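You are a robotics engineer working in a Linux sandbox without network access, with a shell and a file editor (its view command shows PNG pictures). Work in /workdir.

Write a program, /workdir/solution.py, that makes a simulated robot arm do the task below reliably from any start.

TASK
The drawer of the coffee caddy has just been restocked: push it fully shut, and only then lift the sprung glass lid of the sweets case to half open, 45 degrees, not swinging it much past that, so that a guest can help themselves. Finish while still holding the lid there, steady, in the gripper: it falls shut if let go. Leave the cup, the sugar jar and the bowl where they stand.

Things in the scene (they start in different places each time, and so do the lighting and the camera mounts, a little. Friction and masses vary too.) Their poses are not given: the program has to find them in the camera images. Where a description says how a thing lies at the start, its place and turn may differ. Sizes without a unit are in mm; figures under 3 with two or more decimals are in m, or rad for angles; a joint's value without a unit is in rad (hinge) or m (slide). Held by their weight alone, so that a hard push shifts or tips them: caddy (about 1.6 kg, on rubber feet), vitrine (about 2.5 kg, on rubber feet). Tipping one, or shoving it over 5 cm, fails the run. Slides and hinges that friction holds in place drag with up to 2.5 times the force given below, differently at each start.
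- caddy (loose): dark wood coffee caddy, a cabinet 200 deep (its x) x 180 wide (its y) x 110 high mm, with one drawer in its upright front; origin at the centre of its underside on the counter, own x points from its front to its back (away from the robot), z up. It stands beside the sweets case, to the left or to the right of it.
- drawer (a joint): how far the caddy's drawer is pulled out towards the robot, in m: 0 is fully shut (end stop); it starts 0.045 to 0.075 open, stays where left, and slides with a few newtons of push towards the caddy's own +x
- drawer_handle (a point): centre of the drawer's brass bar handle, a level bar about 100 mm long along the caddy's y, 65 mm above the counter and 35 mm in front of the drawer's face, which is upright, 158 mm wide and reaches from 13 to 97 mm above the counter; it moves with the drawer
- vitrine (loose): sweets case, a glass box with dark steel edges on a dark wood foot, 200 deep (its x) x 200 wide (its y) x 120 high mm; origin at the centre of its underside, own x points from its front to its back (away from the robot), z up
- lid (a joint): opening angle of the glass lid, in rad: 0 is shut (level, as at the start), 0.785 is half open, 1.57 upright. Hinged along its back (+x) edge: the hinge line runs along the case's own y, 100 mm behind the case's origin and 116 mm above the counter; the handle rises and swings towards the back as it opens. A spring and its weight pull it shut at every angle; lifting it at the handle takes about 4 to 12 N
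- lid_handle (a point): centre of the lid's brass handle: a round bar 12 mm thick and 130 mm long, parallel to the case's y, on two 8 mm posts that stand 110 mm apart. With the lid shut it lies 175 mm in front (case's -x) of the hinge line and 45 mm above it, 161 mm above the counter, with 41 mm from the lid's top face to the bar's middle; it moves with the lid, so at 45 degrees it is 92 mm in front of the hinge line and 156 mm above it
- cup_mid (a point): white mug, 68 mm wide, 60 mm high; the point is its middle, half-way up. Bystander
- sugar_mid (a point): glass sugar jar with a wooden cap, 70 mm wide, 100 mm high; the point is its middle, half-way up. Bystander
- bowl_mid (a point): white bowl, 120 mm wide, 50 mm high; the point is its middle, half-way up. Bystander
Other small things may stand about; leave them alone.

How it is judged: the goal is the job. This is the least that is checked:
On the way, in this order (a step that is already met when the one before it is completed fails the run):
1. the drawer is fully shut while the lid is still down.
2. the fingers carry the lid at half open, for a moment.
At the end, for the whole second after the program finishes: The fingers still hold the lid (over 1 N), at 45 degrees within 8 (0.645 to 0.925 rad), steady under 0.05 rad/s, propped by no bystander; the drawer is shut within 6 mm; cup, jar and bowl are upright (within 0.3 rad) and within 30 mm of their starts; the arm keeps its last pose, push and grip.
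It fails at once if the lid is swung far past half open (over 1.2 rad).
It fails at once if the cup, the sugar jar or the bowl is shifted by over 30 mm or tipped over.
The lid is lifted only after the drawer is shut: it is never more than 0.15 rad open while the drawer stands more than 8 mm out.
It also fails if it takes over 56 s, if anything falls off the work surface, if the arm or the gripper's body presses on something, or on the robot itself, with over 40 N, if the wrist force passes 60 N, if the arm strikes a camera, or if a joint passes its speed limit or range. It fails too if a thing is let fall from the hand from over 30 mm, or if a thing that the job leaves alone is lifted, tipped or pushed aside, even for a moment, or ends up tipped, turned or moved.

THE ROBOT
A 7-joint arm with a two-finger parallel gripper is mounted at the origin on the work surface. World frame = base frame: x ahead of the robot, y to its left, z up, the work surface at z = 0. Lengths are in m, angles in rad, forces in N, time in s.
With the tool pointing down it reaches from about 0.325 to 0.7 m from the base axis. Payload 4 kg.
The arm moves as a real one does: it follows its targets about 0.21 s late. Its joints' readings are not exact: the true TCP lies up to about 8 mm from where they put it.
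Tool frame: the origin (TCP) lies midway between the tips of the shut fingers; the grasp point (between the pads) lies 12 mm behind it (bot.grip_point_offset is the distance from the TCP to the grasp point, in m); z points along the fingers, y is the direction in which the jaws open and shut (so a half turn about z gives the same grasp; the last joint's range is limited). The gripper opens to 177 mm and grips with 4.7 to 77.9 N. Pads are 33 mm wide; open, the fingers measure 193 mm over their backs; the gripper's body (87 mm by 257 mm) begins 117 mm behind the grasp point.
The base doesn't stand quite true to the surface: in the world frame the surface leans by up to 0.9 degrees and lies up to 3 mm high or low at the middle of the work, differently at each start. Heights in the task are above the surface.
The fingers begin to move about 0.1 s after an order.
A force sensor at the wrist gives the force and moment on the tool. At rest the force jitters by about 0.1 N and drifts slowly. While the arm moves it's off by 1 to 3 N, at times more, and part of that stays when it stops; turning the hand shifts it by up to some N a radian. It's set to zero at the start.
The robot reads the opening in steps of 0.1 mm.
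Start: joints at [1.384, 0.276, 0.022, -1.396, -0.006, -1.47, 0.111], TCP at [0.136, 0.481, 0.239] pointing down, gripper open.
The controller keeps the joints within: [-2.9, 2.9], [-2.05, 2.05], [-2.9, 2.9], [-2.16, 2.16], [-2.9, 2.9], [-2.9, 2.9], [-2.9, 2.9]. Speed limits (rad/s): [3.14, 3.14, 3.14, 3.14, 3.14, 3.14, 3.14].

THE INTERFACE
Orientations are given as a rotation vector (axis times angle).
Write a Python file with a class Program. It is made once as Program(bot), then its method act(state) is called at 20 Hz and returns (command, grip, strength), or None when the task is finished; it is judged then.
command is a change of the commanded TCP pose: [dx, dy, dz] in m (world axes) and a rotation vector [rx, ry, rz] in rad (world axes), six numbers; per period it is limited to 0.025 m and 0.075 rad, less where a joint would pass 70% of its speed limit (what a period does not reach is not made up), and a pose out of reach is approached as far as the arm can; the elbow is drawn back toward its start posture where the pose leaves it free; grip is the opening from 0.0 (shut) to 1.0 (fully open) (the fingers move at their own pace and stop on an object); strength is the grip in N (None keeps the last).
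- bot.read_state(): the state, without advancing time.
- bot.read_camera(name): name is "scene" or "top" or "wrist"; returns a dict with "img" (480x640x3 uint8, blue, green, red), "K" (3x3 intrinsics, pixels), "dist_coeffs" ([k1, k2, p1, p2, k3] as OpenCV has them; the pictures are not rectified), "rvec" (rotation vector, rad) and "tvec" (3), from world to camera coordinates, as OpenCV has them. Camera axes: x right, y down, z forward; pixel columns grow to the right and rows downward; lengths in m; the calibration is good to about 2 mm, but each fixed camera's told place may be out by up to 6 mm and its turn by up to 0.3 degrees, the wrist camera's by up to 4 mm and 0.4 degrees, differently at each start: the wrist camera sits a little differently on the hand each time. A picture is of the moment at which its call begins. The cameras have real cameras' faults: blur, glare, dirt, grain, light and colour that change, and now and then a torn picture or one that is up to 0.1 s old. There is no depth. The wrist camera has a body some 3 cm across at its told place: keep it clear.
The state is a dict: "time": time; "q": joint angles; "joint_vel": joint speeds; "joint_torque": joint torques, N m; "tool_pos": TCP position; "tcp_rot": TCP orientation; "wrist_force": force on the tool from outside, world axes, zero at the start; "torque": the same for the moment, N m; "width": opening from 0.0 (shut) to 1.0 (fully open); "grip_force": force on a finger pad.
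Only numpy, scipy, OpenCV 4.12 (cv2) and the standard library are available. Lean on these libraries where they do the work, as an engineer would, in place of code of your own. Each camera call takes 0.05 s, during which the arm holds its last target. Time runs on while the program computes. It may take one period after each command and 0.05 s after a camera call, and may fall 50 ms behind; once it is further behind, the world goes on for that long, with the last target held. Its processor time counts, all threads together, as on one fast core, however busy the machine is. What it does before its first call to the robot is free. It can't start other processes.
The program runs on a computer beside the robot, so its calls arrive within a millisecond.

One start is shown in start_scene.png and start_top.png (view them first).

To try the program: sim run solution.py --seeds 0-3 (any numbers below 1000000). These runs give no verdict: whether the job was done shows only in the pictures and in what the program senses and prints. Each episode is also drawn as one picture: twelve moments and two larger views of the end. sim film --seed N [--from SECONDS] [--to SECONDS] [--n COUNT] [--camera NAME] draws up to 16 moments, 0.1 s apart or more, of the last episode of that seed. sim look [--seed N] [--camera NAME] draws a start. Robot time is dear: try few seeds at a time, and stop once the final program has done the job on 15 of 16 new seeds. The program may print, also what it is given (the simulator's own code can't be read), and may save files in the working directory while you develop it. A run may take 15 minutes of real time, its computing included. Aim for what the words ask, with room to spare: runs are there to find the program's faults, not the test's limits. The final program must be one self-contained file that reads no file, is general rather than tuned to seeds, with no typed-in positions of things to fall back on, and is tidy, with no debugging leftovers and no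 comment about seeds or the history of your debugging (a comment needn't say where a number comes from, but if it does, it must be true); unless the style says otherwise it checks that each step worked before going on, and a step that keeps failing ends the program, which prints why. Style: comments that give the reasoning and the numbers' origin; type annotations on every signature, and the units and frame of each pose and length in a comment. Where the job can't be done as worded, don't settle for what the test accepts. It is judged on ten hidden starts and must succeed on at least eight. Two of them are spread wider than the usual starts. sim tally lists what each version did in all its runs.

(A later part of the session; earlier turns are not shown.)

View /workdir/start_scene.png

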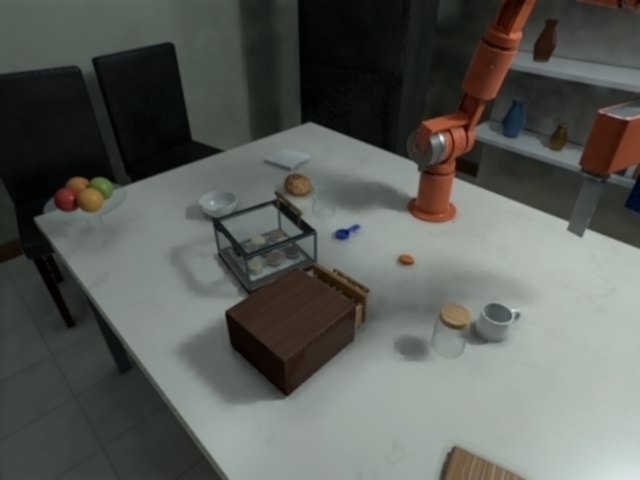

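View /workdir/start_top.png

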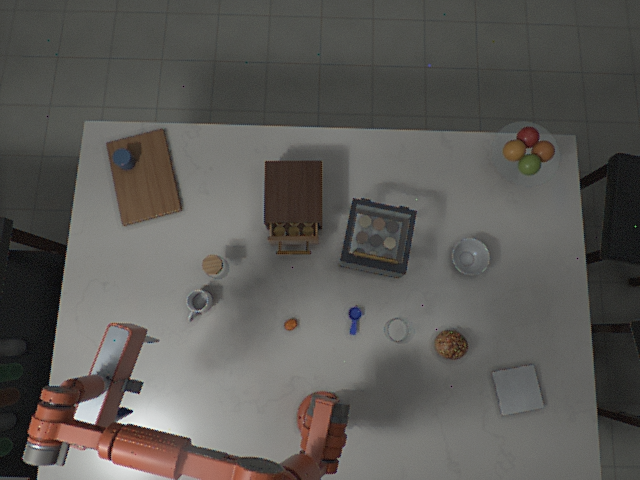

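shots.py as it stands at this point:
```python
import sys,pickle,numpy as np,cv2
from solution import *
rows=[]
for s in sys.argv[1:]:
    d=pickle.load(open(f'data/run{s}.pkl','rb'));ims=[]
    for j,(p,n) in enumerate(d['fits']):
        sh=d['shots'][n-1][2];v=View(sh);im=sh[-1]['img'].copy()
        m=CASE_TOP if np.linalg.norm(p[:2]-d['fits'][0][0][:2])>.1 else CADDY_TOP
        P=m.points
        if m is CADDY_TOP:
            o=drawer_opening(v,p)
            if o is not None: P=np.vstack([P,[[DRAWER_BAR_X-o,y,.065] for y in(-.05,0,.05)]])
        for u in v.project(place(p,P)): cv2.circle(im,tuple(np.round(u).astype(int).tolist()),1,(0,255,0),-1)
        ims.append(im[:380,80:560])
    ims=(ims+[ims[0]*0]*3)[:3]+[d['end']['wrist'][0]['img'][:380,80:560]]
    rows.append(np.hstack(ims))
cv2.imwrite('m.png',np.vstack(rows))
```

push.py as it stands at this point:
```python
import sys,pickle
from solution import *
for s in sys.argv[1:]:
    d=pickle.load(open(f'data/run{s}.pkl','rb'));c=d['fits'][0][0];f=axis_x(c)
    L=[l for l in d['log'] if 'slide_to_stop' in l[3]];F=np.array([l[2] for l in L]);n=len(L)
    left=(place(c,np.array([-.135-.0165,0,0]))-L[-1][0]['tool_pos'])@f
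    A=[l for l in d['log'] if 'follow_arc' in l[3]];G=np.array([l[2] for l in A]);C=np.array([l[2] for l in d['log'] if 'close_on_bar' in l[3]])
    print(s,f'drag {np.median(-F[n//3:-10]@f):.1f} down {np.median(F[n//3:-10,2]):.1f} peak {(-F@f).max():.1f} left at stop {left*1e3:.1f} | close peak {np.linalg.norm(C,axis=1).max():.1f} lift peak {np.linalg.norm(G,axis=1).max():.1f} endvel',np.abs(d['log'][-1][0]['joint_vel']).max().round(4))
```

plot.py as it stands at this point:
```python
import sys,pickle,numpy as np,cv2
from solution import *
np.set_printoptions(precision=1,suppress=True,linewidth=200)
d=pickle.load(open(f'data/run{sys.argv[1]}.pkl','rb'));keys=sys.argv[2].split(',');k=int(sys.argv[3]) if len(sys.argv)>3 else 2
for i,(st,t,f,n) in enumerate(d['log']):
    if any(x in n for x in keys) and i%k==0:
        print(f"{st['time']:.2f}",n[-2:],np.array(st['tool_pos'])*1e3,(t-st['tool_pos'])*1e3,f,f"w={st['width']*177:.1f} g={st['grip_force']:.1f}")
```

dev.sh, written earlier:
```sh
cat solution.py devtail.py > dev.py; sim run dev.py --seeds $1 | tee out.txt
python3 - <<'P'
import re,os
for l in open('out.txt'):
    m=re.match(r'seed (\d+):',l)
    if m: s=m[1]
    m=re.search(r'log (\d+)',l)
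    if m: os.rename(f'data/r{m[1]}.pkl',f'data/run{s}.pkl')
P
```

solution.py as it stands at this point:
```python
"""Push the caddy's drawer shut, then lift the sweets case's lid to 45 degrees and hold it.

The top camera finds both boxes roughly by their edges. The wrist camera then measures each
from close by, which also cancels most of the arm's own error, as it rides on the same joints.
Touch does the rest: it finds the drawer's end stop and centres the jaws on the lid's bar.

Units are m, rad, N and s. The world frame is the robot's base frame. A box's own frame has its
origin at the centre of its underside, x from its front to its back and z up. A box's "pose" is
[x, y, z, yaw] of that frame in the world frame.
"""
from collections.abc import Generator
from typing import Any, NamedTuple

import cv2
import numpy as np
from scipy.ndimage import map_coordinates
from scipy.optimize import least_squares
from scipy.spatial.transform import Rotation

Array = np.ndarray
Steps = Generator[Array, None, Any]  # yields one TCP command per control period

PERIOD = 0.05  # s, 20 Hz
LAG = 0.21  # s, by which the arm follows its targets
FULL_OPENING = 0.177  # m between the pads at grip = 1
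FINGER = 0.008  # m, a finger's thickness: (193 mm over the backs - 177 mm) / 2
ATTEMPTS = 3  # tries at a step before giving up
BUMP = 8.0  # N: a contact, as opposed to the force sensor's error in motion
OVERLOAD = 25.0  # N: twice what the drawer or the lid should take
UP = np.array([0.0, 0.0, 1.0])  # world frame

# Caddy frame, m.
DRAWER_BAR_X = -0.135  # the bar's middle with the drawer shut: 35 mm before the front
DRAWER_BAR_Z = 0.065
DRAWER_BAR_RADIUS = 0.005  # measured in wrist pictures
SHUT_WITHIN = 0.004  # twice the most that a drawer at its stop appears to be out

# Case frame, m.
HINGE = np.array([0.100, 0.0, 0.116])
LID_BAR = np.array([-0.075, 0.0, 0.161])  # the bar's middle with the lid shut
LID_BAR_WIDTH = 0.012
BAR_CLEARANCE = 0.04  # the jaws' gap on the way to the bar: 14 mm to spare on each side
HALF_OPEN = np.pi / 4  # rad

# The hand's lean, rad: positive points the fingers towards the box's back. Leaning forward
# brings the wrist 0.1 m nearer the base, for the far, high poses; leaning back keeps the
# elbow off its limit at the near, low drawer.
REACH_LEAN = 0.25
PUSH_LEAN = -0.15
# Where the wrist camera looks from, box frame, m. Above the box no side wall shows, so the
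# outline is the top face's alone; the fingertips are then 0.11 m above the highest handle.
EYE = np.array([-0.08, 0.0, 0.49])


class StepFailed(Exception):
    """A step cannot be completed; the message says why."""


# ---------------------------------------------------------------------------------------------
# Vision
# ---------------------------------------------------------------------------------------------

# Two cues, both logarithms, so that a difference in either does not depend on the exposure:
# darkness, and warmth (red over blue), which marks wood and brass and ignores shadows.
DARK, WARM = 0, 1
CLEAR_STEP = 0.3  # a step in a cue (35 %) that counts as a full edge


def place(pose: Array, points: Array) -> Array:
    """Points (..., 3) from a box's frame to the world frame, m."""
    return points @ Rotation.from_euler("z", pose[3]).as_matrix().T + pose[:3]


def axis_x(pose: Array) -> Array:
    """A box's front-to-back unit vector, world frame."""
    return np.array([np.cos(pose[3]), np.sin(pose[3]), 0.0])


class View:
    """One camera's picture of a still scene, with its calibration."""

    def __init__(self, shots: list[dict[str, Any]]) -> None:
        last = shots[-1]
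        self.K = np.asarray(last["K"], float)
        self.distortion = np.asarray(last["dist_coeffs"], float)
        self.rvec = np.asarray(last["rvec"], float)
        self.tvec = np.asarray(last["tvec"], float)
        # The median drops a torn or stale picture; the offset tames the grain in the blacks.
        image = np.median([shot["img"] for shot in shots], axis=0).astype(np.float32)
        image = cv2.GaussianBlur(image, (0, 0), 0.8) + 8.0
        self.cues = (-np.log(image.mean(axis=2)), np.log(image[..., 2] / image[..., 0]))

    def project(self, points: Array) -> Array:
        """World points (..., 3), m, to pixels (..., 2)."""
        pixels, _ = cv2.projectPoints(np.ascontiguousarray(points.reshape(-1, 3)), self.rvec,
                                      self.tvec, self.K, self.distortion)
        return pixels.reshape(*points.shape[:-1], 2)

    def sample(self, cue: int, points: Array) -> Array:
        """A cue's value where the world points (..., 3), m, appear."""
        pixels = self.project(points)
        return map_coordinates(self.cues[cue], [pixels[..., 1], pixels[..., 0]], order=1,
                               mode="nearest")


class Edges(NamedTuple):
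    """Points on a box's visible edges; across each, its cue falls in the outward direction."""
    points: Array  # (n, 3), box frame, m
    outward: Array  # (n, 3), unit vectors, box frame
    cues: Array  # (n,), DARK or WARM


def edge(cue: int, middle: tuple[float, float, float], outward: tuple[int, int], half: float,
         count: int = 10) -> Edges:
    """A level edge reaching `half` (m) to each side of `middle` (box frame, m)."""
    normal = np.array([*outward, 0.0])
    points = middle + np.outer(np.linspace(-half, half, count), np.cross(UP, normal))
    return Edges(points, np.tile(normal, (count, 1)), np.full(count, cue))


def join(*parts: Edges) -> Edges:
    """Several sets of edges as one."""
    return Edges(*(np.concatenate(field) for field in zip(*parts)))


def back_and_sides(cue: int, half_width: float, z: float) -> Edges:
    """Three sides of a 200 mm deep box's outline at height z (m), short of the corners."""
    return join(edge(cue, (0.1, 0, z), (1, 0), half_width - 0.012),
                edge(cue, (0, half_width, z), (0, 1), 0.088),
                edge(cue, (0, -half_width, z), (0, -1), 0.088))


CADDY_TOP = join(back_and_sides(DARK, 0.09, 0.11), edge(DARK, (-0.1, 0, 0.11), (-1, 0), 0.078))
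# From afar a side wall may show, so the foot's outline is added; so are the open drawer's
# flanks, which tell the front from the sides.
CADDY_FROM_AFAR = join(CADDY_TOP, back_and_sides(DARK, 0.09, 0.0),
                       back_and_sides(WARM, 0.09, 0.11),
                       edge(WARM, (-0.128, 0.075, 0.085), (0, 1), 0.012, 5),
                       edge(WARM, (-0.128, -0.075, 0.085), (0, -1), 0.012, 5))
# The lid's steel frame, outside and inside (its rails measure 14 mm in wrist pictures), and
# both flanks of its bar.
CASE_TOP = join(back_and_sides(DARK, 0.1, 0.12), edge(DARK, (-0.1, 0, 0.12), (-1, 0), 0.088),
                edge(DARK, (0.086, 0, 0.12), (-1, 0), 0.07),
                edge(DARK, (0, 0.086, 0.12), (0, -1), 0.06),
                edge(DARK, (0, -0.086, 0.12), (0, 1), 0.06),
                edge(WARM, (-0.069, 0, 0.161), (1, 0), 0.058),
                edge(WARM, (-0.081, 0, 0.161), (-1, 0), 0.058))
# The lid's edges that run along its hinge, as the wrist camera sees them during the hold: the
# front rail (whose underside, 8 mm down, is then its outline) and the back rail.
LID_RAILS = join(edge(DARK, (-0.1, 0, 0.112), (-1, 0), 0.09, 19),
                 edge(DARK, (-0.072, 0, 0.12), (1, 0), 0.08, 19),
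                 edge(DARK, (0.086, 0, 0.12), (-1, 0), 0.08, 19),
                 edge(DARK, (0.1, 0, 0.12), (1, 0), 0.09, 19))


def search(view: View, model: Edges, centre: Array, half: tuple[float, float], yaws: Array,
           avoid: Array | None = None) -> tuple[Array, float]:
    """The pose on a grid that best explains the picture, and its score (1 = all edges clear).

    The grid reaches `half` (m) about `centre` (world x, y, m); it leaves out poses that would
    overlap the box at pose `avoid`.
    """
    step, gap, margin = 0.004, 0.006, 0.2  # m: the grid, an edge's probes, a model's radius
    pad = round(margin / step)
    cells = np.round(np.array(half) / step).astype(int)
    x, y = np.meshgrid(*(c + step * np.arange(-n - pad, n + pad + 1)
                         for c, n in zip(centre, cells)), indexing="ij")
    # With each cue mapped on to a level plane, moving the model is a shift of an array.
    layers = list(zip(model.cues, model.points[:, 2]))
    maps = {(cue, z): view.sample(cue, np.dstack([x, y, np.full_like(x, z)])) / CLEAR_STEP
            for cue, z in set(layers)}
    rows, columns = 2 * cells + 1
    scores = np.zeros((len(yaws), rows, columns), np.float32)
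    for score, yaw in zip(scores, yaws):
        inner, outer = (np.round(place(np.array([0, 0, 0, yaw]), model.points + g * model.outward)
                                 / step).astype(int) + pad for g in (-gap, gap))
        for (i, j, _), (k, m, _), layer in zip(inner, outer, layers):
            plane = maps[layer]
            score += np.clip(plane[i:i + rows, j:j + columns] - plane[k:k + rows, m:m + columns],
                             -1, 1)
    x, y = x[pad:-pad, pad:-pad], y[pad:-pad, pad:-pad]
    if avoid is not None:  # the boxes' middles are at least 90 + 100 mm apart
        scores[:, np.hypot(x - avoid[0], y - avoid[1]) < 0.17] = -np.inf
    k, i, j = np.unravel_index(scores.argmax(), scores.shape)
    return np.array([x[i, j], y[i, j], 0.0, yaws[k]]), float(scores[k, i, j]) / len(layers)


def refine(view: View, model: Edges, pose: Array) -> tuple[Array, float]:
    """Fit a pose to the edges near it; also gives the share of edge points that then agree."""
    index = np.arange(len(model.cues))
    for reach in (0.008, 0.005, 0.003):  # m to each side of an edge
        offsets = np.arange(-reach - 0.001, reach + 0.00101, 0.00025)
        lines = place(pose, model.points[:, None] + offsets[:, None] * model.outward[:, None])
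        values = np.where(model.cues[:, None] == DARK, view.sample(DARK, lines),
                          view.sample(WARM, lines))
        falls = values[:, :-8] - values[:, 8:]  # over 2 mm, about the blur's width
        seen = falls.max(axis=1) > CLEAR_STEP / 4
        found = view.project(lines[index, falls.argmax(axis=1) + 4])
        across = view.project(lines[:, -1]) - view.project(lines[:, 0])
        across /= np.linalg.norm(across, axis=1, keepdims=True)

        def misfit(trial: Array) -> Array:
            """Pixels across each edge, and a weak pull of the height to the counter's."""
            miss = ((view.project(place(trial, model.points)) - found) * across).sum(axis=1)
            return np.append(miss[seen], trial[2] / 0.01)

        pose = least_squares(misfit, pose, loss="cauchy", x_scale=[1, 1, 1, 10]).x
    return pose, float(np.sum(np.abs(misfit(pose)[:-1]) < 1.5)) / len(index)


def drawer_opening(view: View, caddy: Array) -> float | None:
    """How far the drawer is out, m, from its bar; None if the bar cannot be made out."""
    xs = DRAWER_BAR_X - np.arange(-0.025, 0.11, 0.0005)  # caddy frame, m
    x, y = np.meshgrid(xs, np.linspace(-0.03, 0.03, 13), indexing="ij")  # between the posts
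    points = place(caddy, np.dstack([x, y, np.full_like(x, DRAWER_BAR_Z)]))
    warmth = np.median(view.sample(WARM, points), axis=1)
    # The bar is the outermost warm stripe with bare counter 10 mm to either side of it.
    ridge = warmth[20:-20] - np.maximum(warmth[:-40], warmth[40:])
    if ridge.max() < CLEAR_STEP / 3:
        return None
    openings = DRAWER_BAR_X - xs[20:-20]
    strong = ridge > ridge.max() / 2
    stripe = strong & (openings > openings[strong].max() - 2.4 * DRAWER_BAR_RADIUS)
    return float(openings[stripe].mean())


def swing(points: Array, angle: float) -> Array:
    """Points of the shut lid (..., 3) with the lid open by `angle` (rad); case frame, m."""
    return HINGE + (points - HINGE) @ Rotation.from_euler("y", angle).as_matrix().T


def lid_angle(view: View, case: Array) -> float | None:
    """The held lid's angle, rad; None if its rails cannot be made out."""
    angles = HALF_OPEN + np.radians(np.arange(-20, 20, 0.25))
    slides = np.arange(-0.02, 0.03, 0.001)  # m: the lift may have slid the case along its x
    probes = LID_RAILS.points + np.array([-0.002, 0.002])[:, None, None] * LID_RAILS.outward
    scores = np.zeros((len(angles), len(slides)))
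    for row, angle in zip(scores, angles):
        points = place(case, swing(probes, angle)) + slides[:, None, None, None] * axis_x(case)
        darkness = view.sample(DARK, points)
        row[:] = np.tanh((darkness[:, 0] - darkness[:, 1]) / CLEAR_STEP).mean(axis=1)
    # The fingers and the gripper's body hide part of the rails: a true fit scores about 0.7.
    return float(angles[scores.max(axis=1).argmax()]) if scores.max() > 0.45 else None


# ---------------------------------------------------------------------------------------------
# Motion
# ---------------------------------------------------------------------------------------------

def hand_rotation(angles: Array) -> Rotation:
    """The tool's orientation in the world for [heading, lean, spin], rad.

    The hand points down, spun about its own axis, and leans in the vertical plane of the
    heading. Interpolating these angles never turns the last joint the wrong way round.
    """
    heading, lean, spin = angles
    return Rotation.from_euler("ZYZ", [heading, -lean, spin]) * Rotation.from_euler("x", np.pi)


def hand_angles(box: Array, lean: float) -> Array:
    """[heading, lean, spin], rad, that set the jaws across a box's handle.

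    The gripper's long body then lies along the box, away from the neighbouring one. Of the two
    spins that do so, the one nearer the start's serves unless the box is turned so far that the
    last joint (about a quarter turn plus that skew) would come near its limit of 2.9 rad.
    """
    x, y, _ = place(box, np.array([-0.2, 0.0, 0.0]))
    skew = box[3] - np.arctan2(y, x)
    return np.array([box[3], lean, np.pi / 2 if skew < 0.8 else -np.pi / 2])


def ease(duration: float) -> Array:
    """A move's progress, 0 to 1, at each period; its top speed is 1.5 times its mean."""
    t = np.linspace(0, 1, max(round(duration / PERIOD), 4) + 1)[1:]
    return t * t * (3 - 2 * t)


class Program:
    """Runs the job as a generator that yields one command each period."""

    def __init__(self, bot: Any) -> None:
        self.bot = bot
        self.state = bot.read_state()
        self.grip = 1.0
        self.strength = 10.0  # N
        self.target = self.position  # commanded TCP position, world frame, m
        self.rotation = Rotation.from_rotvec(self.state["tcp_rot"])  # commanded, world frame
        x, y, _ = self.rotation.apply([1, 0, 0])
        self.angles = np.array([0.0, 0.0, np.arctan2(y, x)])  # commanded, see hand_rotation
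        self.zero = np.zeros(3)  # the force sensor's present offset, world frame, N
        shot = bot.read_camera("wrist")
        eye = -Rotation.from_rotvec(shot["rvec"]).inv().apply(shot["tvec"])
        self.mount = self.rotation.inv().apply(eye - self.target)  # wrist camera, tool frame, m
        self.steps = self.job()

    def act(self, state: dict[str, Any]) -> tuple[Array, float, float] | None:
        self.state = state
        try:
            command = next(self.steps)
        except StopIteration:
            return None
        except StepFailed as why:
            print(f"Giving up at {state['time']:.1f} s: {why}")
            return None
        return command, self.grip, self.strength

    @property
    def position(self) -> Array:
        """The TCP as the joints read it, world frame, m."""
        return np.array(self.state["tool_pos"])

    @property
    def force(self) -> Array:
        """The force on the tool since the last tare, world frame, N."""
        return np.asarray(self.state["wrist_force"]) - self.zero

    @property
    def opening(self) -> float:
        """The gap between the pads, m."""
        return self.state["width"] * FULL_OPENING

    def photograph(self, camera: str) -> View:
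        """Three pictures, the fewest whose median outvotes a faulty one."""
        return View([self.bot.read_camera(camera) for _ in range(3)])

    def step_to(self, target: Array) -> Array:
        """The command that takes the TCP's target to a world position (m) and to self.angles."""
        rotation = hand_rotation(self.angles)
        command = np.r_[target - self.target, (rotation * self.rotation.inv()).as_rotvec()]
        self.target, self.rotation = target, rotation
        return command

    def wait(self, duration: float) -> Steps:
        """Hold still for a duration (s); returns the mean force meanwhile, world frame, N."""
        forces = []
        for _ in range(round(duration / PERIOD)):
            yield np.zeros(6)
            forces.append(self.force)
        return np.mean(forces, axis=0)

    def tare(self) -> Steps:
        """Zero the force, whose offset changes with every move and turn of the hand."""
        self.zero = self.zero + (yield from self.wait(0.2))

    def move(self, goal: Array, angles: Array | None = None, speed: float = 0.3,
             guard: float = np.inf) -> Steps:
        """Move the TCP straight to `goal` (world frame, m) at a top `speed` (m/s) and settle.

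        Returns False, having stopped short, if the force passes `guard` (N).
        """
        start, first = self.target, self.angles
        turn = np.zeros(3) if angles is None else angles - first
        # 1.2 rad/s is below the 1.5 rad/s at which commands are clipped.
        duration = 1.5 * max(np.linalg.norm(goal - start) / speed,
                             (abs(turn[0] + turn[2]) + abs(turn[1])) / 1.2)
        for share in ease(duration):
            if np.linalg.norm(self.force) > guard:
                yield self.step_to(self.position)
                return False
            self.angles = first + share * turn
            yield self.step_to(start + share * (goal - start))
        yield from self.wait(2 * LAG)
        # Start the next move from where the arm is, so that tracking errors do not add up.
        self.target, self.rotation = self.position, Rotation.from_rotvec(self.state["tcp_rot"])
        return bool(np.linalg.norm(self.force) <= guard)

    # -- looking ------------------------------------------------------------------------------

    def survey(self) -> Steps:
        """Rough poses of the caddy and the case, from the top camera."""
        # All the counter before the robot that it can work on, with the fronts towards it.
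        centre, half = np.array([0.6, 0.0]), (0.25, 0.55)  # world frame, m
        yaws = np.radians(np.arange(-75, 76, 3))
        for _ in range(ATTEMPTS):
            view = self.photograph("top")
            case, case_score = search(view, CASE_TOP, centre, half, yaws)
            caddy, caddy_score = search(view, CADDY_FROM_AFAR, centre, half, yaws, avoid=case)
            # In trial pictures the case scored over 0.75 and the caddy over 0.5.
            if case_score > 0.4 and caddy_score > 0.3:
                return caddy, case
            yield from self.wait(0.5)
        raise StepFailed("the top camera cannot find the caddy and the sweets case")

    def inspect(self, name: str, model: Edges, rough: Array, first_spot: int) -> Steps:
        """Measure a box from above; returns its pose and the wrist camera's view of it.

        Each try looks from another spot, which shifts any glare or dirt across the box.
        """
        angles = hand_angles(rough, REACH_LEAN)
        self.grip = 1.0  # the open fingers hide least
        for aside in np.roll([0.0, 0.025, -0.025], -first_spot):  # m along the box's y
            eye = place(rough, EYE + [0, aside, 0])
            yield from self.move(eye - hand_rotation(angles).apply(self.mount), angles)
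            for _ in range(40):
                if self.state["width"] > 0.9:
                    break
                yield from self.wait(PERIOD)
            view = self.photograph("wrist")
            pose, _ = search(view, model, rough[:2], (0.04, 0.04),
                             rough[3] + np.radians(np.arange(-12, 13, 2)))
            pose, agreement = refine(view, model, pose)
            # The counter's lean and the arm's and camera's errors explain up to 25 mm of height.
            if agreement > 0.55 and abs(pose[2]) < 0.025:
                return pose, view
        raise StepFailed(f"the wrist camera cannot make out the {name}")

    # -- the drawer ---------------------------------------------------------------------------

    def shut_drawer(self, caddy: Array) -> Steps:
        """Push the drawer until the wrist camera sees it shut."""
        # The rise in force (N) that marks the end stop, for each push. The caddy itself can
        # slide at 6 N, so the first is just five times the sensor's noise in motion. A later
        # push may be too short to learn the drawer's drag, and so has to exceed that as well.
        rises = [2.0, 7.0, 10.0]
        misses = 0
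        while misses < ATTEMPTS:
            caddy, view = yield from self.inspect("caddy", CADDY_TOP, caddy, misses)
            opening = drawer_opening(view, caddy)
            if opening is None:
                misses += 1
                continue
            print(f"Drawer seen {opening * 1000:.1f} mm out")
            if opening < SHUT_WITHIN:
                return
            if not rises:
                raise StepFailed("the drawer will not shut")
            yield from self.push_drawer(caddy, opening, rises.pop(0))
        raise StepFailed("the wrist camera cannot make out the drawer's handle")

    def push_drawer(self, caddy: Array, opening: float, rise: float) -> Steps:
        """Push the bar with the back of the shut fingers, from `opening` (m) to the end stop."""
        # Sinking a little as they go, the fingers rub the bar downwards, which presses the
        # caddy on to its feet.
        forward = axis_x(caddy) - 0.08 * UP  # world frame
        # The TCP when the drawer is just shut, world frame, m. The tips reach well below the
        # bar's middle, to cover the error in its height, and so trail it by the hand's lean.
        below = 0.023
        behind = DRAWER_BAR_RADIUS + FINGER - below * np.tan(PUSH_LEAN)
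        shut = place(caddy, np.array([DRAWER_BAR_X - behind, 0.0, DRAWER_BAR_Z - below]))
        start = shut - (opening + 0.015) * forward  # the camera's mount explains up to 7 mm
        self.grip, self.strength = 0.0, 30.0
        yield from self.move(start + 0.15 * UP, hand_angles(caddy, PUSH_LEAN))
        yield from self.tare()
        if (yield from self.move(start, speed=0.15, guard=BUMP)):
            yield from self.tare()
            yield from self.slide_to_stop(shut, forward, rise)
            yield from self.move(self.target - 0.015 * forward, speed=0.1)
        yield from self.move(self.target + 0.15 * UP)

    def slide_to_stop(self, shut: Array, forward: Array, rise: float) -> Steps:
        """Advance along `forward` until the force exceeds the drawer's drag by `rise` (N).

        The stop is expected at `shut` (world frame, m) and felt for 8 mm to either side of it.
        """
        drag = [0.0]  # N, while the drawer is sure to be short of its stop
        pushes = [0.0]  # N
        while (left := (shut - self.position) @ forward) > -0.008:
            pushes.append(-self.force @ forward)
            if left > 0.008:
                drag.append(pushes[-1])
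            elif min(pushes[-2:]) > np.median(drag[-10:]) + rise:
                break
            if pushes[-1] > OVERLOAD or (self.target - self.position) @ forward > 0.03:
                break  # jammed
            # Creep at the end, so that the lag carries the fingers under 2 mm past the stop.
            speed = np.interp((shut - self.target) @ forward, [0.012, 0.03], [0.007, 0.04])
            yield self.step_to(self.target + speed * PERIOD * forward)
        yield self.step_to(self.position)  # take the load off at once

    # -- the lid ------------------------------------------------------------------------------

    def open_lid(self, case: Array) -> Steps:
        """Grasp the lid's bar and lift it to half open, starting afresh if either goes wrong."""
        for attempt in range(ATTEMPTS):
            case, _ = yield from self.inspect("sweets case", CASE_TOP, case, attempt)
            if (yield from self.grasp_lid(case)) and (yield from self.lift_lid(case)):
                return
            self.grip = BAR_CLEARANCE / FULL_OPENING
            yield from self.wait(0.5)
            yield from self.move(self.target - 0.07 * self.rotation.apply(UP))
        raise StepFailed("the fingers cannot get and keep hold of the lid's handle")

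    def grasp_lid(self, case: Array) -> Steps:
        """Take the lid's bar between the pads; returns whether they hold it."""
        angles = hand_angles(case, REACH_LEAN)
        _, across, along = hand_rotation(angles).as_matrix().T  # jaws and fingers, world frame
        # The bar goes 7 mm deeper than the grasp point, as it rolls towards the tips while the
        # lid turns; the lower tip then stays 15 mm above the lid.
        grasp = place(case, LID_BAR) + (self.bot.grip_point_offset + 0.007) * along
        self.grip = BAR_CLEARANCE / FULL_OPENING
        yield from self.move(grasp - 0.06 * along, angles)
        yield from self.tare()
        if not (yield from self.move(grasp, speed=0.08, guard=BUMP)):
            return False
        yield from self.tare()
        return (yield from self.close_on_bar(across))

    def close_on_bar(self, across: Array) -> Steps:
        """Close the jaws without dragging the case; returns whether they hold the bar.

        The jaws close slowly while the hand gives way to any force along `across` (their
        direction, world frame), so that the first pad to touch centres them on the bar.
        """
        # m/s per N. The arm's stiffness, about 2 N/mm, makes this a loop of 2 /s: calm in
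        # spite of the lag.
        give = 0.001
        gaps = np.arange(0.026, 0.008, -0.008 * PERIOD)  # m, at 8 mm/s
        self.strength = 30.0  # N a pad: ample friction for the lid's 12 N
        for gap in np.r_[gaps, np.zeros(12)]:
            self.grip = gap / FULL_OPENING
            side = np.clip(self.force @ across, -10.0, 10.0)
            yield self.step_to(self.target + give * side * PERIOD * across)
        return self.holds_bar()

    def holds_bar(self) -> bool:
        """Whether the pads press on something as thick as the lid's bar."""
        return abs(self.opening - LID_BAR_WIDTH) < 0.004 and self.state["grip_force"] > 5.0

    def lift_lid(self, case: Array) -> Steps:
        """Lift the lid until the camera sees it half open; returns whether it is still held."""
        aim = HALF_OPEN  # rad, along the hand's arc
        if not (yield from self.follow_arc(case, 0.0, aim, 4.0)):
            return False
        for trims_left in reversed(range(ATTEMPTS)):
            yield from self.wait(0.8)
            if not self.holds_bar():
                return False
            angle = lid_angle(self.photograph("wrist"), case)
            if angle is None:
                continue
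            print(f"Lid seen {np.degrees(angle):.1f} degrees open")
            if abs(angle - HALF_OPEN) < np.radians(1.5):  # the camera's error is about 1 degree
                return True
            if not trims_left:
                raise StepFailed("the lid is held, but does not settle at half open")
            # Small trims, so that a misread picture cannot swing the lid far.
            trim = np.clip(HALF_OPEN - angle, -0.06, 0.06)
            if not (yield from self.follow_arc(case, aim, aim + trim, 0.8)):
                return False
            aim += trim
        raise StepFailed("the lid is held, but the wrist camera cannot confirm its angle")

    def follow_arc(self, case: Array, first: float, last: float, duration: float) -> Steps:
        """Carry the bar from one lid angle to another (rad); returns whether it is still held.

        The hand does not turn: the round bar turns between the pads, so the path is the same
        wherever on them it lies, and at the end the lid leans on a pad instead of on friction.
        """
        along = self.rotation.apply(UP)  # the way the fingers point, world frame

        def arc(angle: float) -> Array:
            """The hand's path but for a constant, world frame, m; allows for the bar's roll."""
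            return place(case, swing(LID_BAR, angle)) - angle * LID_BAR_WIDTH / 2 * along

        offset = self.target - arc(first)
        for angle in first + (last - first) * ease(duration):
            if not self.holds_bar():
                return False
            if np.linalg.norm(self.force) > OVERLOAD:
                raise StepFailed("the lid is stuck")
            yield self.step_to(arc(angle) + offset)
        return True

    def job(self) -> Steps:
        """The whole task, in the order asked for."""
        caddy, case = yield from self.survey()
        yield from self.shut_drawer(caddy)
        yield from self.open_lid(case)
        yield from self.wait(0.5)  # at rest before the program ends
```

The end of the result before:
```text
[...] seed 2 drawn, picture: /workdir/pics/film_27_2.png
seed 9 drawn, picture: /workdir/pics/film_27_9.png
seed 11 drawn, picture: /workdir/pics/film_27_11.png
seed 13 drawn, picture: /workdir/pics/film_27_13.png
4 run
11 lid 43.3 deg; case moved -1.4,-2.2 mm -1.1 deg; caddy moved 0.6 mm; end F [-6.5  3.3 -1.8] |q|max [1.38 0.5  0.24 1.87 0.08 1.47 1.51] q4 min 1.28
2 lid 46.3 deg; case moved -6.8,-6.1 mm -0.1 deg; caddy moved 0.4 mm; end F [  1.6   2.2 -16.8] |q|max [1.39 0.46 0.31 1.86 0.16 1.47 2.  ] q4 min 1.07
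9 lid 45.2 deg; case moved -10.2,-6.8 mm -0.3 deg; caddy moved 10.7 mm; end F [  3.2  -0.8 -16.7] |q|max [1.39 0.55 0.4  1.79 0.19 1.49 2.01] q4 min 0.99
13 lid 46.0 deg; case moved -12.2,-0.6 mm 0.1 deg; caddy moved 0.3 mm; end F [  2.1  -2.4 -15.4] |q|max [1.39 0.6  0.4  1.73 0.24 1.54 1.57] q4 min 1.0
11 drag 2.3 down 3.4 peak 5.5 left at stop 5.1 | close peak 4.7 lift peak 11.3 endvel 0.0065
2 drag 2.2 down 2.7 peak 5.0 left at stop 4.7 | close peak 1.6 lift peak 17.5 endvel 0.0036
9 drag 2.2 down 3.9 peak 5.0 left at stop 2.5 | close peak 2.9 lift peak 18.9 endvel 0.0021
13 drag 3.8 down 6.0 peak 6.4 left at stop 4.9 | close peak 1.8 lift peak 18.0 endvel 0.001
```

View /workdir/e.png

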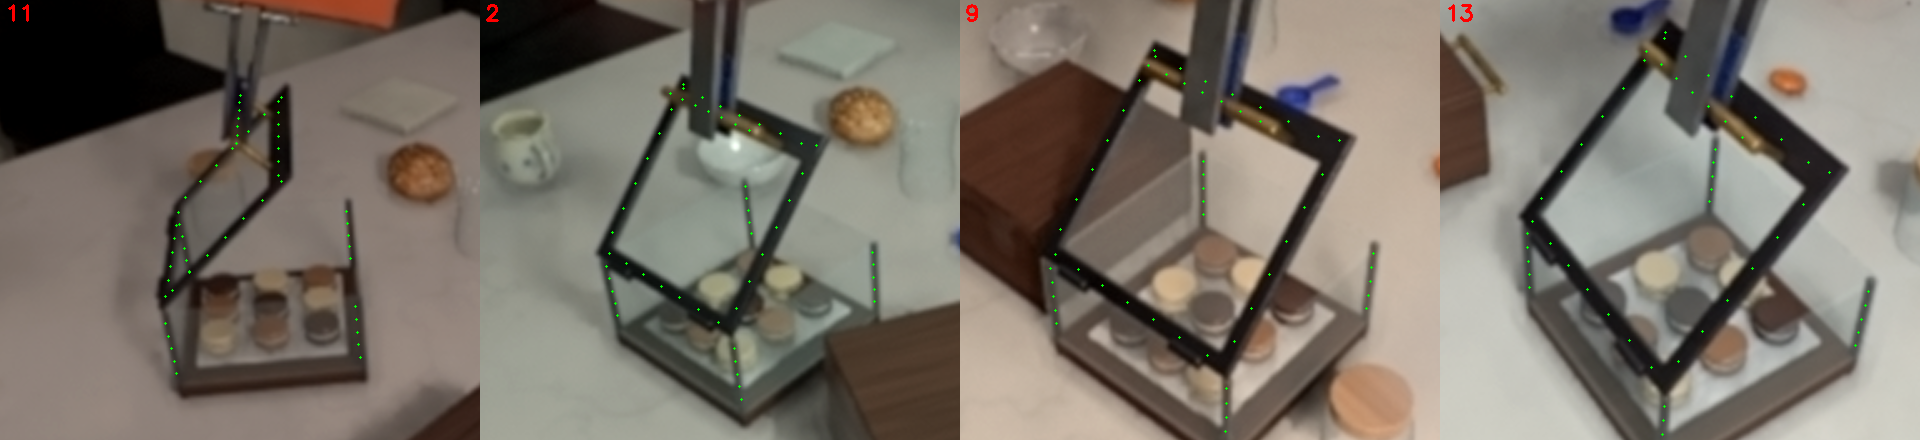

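```bash
cd /workdir; python3 shots.py 9 13; python3 - <<'E'
import pickle
from solution import *
for s in (0,1,3,14,11,2,9,13):
    d=pickle.load(open(f'data/run{s}.pkl','rb'));cf=[f[0] for f in d['fits'] if np.linalg.norm(f[0][:2]-d['fits'][0][0][:2])<.1];c=cf[-1];f=axis_x(c)
    L=[l for l in d['log'] if 'slide_to_stop' in l[3]];p=L[-1][0]['tool_pos'];bel=c[2]+.065-p[2]
    C=[l for l in d['log'] if 'close_on_bar' in l[3]];k=d['fits'][-1][0]
    print(s,'left',round(1e3*(place(c,np.array([-.135-.013-bel*.151,0,0]))-p)@f,1),'centring',round(1e3*(C[-1][0]['tool_pos']-C[0][0]['tool_pos'])@axis_x(k),1))
E
```

View /workdir/m.png

```text
0 left 3.6 centring 3.4
1 left 1.0 centring 7.2
3 left 1.1 centring 1.4
14 left 1.7 centring 2.9
11 left 4.8 centring -1.0
2 left 4.6 centring 0.6
9 left 4.3 centring 1.5
13 left 5.3 centring 0.2
```

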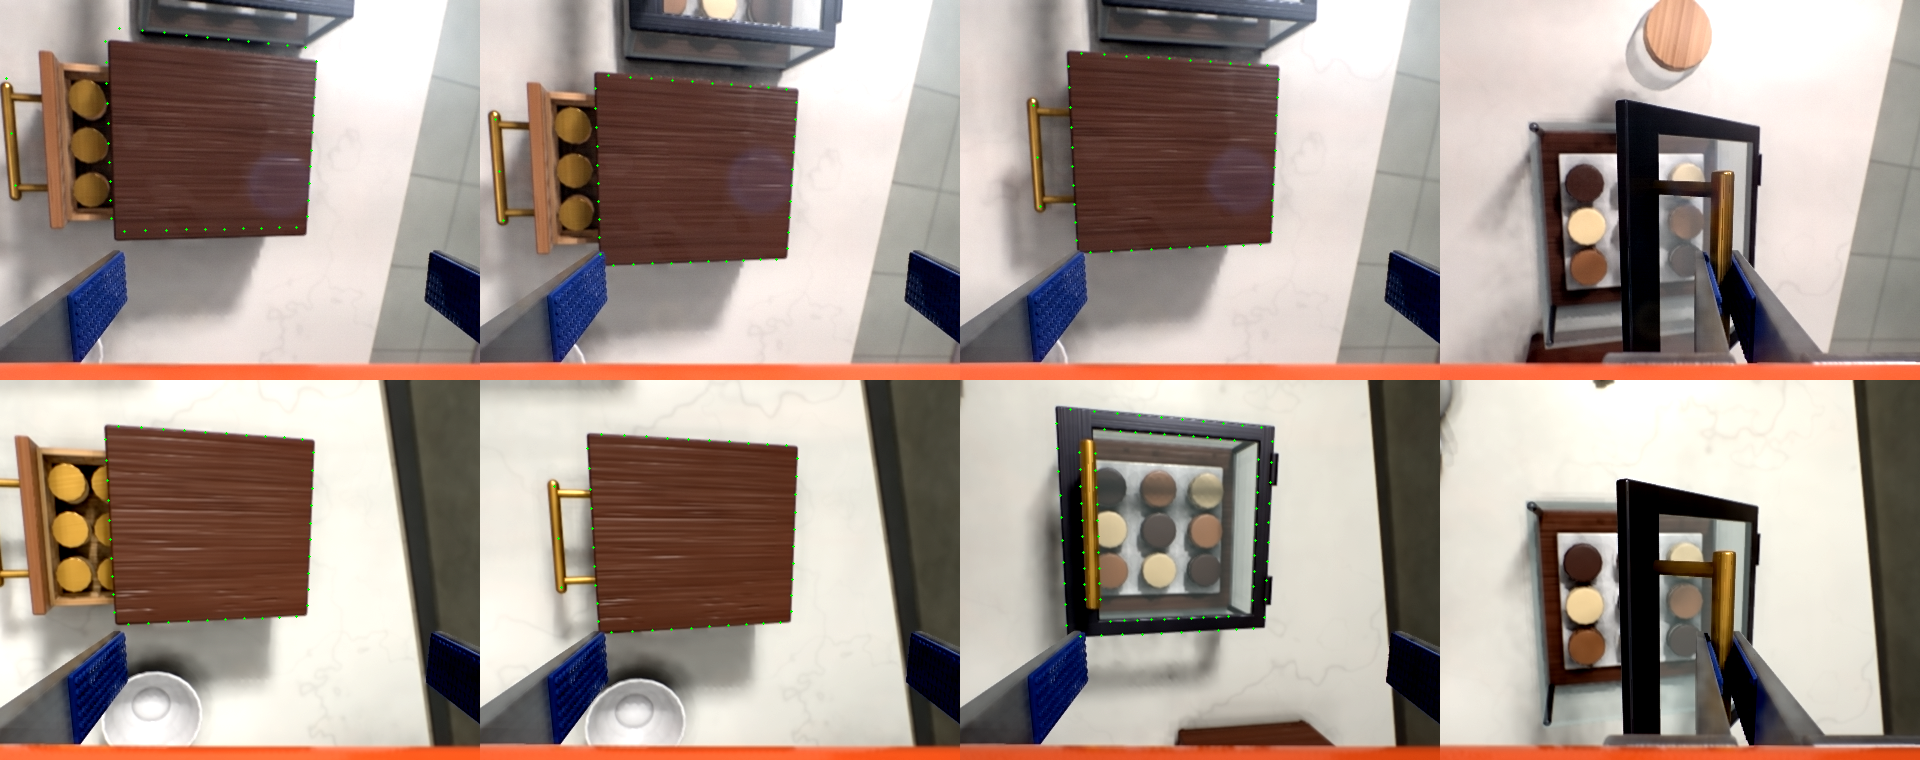

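```bash
cd /workdir; python3 - <<'E'
s=open('solution.py').read()
s=s.replace('''CADDY_TOP = join(back_and_sides(DARK, 0.09, 0.11), edge(DARK, (-0.1, 0, 0.11), (-1, 0), 0.078))
''','''# Warmth keeps the wood's outline where the case or a deep shadow lies right beside it.
CADDY_TOP = join(back_and_sides(DARK, 0.09, 0.11), back_and_sides(WARM, 0.09, 0.11),
                 edge(DARK, (-0.1, 0, 0.11), (-1, 0), 0.078))
''')
s=s.replace('''                       back_and_sides(WARM, 0.09, 0.11),
                       edge(WARM, (-0.128''','''                       edge(WARM, (-0.128''')
s=s.replace('''FINGER = 0.008  # m, a finger's thickness: (193 mm over the backs - 177 mm) / 2
''','')
s=s.replace('''DRAWER_BAR_RADIUS = 0.005  # measured in wrist pictures
''','''DRAWER_BAR_RADIUS = 0.005  # measured in wrist pictures
PUSH_STANDOFF = 0.016  # from the bar's middle to that of the shut fingers on it, found by touch
''')
s=s.replace("behind = DRAWER_BAR_RADIUS + FINGER - below","behind = PUSH_STANDOFF - below")
s=s.replace("start = shut - (opening + 0.015) * forward","start = shut - (opening + 0.014) * forward")
s=s.replace("felt for 8 mm to either","felt for 10 mm to either").replace("@ forward) > -0.008:","@ forward) > -0.01:").replace("if left > 0.008:","if left > 0.01:").replace("[0.012, 0.03], [0.007, 0.04]","[0.012, 0.032], [0.007, 0.04]")
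s=s.replace("BAR_CLEARANCE = 0.04  # the jaws' gap on the way to the bar: 14 mm to spare on each side","BAR_CLEARANCE = 0.044  # the jaws' gap on the way to the bar: 16 mm to spare on each side")
s=s.replace("np.arange(0.026, 0.008,","np.arange(0.03, 0.008,")
s=s.replace('''        # m/s per N. The arm's stiffness, about 2 N/mm, makes this a loop of 2 /s: calm in
        # spite of the lag.
        give = 0.001
''','').replace("self.target + give * side","self.target + GIVE * side")
s=s.replace("UP = np.array",'''# m/s per N at which the hand gives way. The arm's stiffness, about 2 N/mm, makes this a loop
# of 2 /s: calm in spite of the lag.
GIVE = 0.001
UP = np.array''',1)
s=s.replace("as it rolls towards the tips while the\n        # lid turns;","as it may roll 5 mm towards the tips\n        # while the lid turns;")
a=s.index('        along = self.rotation.apply(UP)  # the way the fingers point');b=s.index('    def job')
s=s[:a]+'''        offset = self.target - place(case, swing(LID_BAR, first))  # world frame, m
        # The hinge fixes the bar's distance from it, so an error that way would slide the case:
        # there the hand follows the force. It keeps up a light pull, which offsets part of the
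        # backward push that the half-open lid passes on to the case.
        pull = 3.0  # N
        stretch = 0.0  # m away from the hinge
        for angle in np.r_[first + (last - first) * ease(duration), np.full(12, last)]:
            if not self.holds_bar():
                return False
            if np.linalg.norm(self.force) > OVERLOAD:
                raise StepFailed("the lid is stuck")
            bar = place(case, swing(LID_BAR, angle))
            outward = bar - place(case, HINGE)
            outward /= np.linalg.norm(outward)
            stretch += GIVE * PERIOD * (pull + self.force @ outward)
            stretch = np.clip(stretch, -0.01, 0.01)
            yield self.step_to(bar + offset + stretch * outward)
        return True

'''+s[b:]
s=s.replace("            yield from self.wait(0.8)\n            if not self.holds_bar()","            yield from self.wait(0.4)\n            if not self.holds_bar()")
s=s.replace("self.follow_arc(case, 0.0, aim, 4.0)","self.follow_arc(case, 0.0, aim, 5.0)")
open('solution.py','w').write(s)
E
cat > off.py <<'E'
import pickle,glob,sys
from solution import *
rng=np.random.default_rng(0)
for fn in sorted(glob.glob('data/run*.pkl')):
    d=pickle.load(open(fn,'rb'));o=fn[8:-4]
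    cf=[f[0] for f in d['fits'] if np.linalg.norm(f[0][:2]-d['fits'][0][0][:2])<.1]
    for p,n in d['fits']:
        v=View(d['shots'][n-1][2]);m=CASE_TOP if np.linalg.norm(p[:2]-d['fits'][0][0][:2])>.1 else CADDY_TOP;R=[];A=[]
        for k in range(4):
            r=p+rng.uniform(-1,1,4)*[.015,.015,0,.08]
            q,_=search(v,m,r[:2],(.04,.04),r[3]+np.radians(np.arange(-12,13,2)));q,a=refine(v,m,q);R.append(q);A.append(a)
        op=drawer_opening(v,q) if m is CADDY_TOP else 0
        o+=f' | agr {min(A):.2f} spread {np.ptp(R,axis=0)[:3].max()*1e3:.1f} z {q[2]*1e3:.1f} op {op*1e3:.1f}'
    print(o)
E
python3 off.py; bash dev.sh 11,2,9,13; python3 ev.py 11 2 9 13; python3 push.py 11 2 9 13; python3 plot.py 2 lift_lid 6
```

```text
0 | agr 0.99 spread 0.1 z -5.0 op 75.9 | agr 1.00 spread 0.1 z -5.1 op 1.8 | agr 0.91 spread 0.1 z -6.7 op 0.0
1 | agr 1.00 spread 0.1 z -11.9 op 50.3 | agr 1.00 spread 0.1 z -11.8 op 2.3 | agr 0.84 spread 0.1 z -10.0 op 0.0
11 | agr 0.76 spread 0.1 z -13.1 op 65.5 | agr 0.84 spread 0.0 z -12.1 op 0.5 | agr 0.87 spread 0.0 z -10.4 op 0.0
13 | agr 0.99 spread 0.1 z -8.2 op 77.0 | agr 1.00 spread 0.1 z -8.0 op 1.3 | agr 0.81 spread 0.1 z -4.9 op 0.0
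14 | agr 0.84 spread 0.1 z -4.8 op 63.3 | agr 0.91 spread 0.1 z -5.1 op 0.3 | agr 0.86 spread 0.0 z -5.7 op 0.0
2 | agr 0.96 spread 0.0 z -7.7 op 67.0 | agr 1.00 spread 0.1 z -7.2 op 1.0 | agr 0.91 spread 0.1 z -8.6 op 0.0
3 | agr 0.93 spread 0.0 z -8.5 op 49.8 | agr 0.99 spread 0.0 z -8.3 op 1.3 | agr 0.87 spread 0.1 z -7.8 op 0.0
9 | agr 0.70 spread 0.2 z -8.0 op 60.5 | agr 0.73 spread 0.2 z -8.6 op 60.8 | agr 0.81 spread 0.1 z -7.4 op 1.0 | agr 0.90 spread 0.1 z -8.2 op 0.0
seed 11: ran (35.3 s, 0.8 s of it while the program computed)
  peaks (forces smoothed over 0.04 s; joint_speed as a share of its limit): {'wrist_N': 10.1, 'joint_speed': 0.28}
  printed:
      fit [ 0.5989  0.1699 -0.0132  0.1428] 0.77
    Drawer seen 65.5 mm out
      fit [ 0.5995  0.1704 -0.0121  0.1425] 0.84
    Drawer seen 0.5 mm out
      fit [ 0.5728 -0.2434 -0.0104 -0.5874] 0.87
    Lid seen 43.2 degrees open
    Lid seen 46.0 degrees open
      log 4201762
seed 2: ran (32.87 s, 0.78 s of it while the program computed)
  peaks (forces smoothed over 0.04 s; joint_speed as a share of its limit): {'wrist_N': 12.07, 'joint_speed': 0.39}
  printed:
      fit [ 0.5667  0.131  -0.0079 -0.3959] 0.96
    Drawer seen 67.3 mm out
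      fit [ 0.5666  0.1307 -0.0072 -0.3967] 1.0
    Drawer seen 1.0 mm out
      fit [ 0.6106 -0.1437 -0.0086  0.1134] 0.9
    Lid seen 45.5 degrees open
      log 4165477
seed 9: ran (35.73 s, 0.72 s of it while the program computed)
  peaks (forces smoothed over 0.04 s; joint_speed as a share of its limit): {'wrist_N': 12.68, 'joint_speed': 0.31}
  printed:
      fit [ 0.6374 -0.0988 -0.0078  0.1276] 0.69
    Drawer seen 60.3 mm out
      fit [ 0.6381 -0.0994 -0.0086  0.1243] 0.84
    Drawer seen 1.8 mm out
      fit [ 0.636   0.1285 -0.0089  0.1389] 0.93
    Lid seen 46.5 degrees open
    Lid seen 44.2 degrees open
      log 4220414
seed 13: ran (34.78 s, 0.57 s of it while the program computed)
  peaks (forces smoothed over 0.04 s; joint_speed as a share of its limit): {'wrist_N': 12.32, 'joint_speed': 0.25}
  printed:
      fit [ 0.6711 -0.1259 -0.0081 -0.2723] 0.99
    Drawer seen 77.0 mm out
      fit [ 0.6714 -0.126  -0.0079 -0.2721] 0.99
    Drawer seen 1.3 mm out
      fit [ 0.6229  0.2553 -0.0049 -0.2222] 0.81
    Lid seen 45.2 degrees open
      log 4183171
seed 2 drawn, picture: /workdir/pics/film_31_2.png
seed 9 drawn, picture: /workdir/pics/film_31_9.png
seed 11 drawn, picture: /workdir/pics/film_31_11.png
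seed 13 drawn, picture: /workdir/pics/film_31_13.png
4 run
11 lid 44.6 deg; case moved -0.7,-4.9 mm -1.1 deg; caddy moved 0.8 mm; end F [-3.7  5.  -3.8] |q|max [1.38 0.5  0.24 1.88 0.09 1.47 1.51] q4 min 1.28
2 lid 45.1 deg; case moved -3.6,-6.0 mm -0.0 deg; caddy moved 0.4 mm; end F [-6.9 -0.6 -3.6] |q|max [1.39 0.46 0.31 1.86 0.16 1.47 2.  ] q4 min 1.07
9 lid 44.8 deg; case moved -3.5,-3.8 mm 0.2 deg; caddy moved 0.9 mm; end F [-4.5  2.7 -6.3] |q|max [1.39 0.55 0.4  1.79 0.19 1.5  2.01] q4 min 0.99
13 lid 45.6 deg; case moved -2.5,-1.6 mm 0.2 deg; caddy moved 0.3 mm; end F [-5.4  1.  -5.4] |q|max [1.39 0.6  0.4  1.74 0.24 1.54 1.57] q4 min 1.0
11 drag 2.3 down 3.3 peak 7.4 left at stop 6.4 | close peak 5.1 lift peak 10.7 endvel 0.0024
2 drag 2.2 down 2.8 peak 4.9 left at stop 5.1 | close peak 2.6 lift peak 12.5 endvel 0.0036
9 drag 2.2 down 3.6 peak 5.1 left at stop 3.6 | close peak 2.8 lift peak 13.0 endvel 0.0014
13 drag 3.8 down 6.0 peak 6.9 left at stop 5.2 | close peak 2.0 lift peak 9.8 endvel 0.0017
24.40 ['lift_lid', 'follow_arc'] [ 540.2 -150.7  134.4] [ 0.  -0.   1.6] [-0.6  0.6  0.2] w=10.6 g=29.7
24.70 ['lift_lid', 'follow_arc'] [ 540.3 -150.7  134.9] [ 0.4 -0.   4.9] [ 2.5 -0.3 -4.2] w=10.7 g=29.8
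25.00 ['lift_lid', 'follow_arc'] [ 541.3 -150.6  138.8] [1.9 0.2 6.6] [ 4.6  0.3 -7.4] w=10.7 g=29.9
25.30 ['lift_lid', 'follow_arc'] [ 543.5 -150.4  145.7] [3.6 0.4 7. ] [ 4.5  0.1 -8.3] w=10.6 g=30.4
25.60 ['lift_lid', 'follow_arc'] [ 546.  -150.2  153.2] [5.4 0.7 8.3] [ 0.4 -0.2 -7.3] w=10.6 g=30.6
25.90 ['lift_lid', 'follow_arc'] [ 549.6 -149.9  162.2] [5.7 0.8 9.6] [-4.8  0.5 -5.4] w=10.6 g=30.5
26.20 ['lift_lid', 'follow_arc'] [ 554.7 -149.4  172.9] [ 5.2  0.9 10.1] [-5.   0.9 -5.5] w=10.6 g=30.5
26.50 ['lift_lid', 'follow_arc'] [ 561.9 -148.7  185.8] [4.4 0.9 8.2] [-0.5  0.  -7.8] w=10.7 g=30.6
26.80 ['lift_lid', 'follow_arc'] [ 568.6 -147.9  196.2] [6.7 1.1 6.9] [  3.   -1.5 -10.5] w=10.7 g=30.6
27.10 ['lift_lid', 'follow_arc'] [ 574.7 -147.2  204.2] [9.  1.4 8.2] [-5.3  1.3 -5.2] w=10.6 g=30.4
27.40 ['lift_lid', 'follow_arc'] [ 582.9 -146.4  213.6] [8.4 1.4 8.1] [-5.5  0.8 -5. ] w=10.6 g=30.5
27.70 ['lift_lid', 'follow_arc'] [ 591.8 -145.4  222.6] [7.5 1.4 6.9] [-5.1  0.8 -5.6] w=10.7 g=30.5
28.00 ['lift_lid', 'follow_arc'] [ 600.3 -144.5  230. ] [6.6 1.3 5.8] [-3.6  0.6 -7.1] w=10.6 g=30.5
28.30 ['lift_lid', 'follow_arc'] [ 607.8 -143.6  236. ] [5.9 1.2 4.2] [-4.1 -0.6 -7.9] w=10.7 g=30.6
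28.60 ['lift_lid', 'follow_arc'] [ 614.3 -142.9  240.6] [4.6 1.1 2.9] [-4.4 -0.7 -6.9] w=10.7 g=30.5
28.90 ['lift_lid', 'follow_arc'] [ 619.  -142.4  243.7] [3.  0.9 1.9] [-5.4 -0.1 -5.8] w=10.7 g=30.5
29.20 ['lift_lid', 'follow_arc'] [ 621.8 -142.   245.4] [1.  0.7 0.7] [-4.8 -1.1 -6.3] w=10.7 g=30.5
29.50 ['lift_lid', 'follow_arc'] [ 622.5 -142.   245.7] [0.5 0.6 0.3] [-4.5 -0.7 -6.7] w=10.7 g=30.5
29.80 ['lift_lid', 'wait'] [ 622.8 -141.9  245.9] [0.2 0.5 0.2] [-5.5 -1.  -5.8] w=10.7 g=30.5
30.10 ['lift_lid', 'wait'] [ 622.9 -141.9  245.9] [0.1 0.5 0.2] [-6.1 -0.8 -4.9] w=10.7 g=30.5
```

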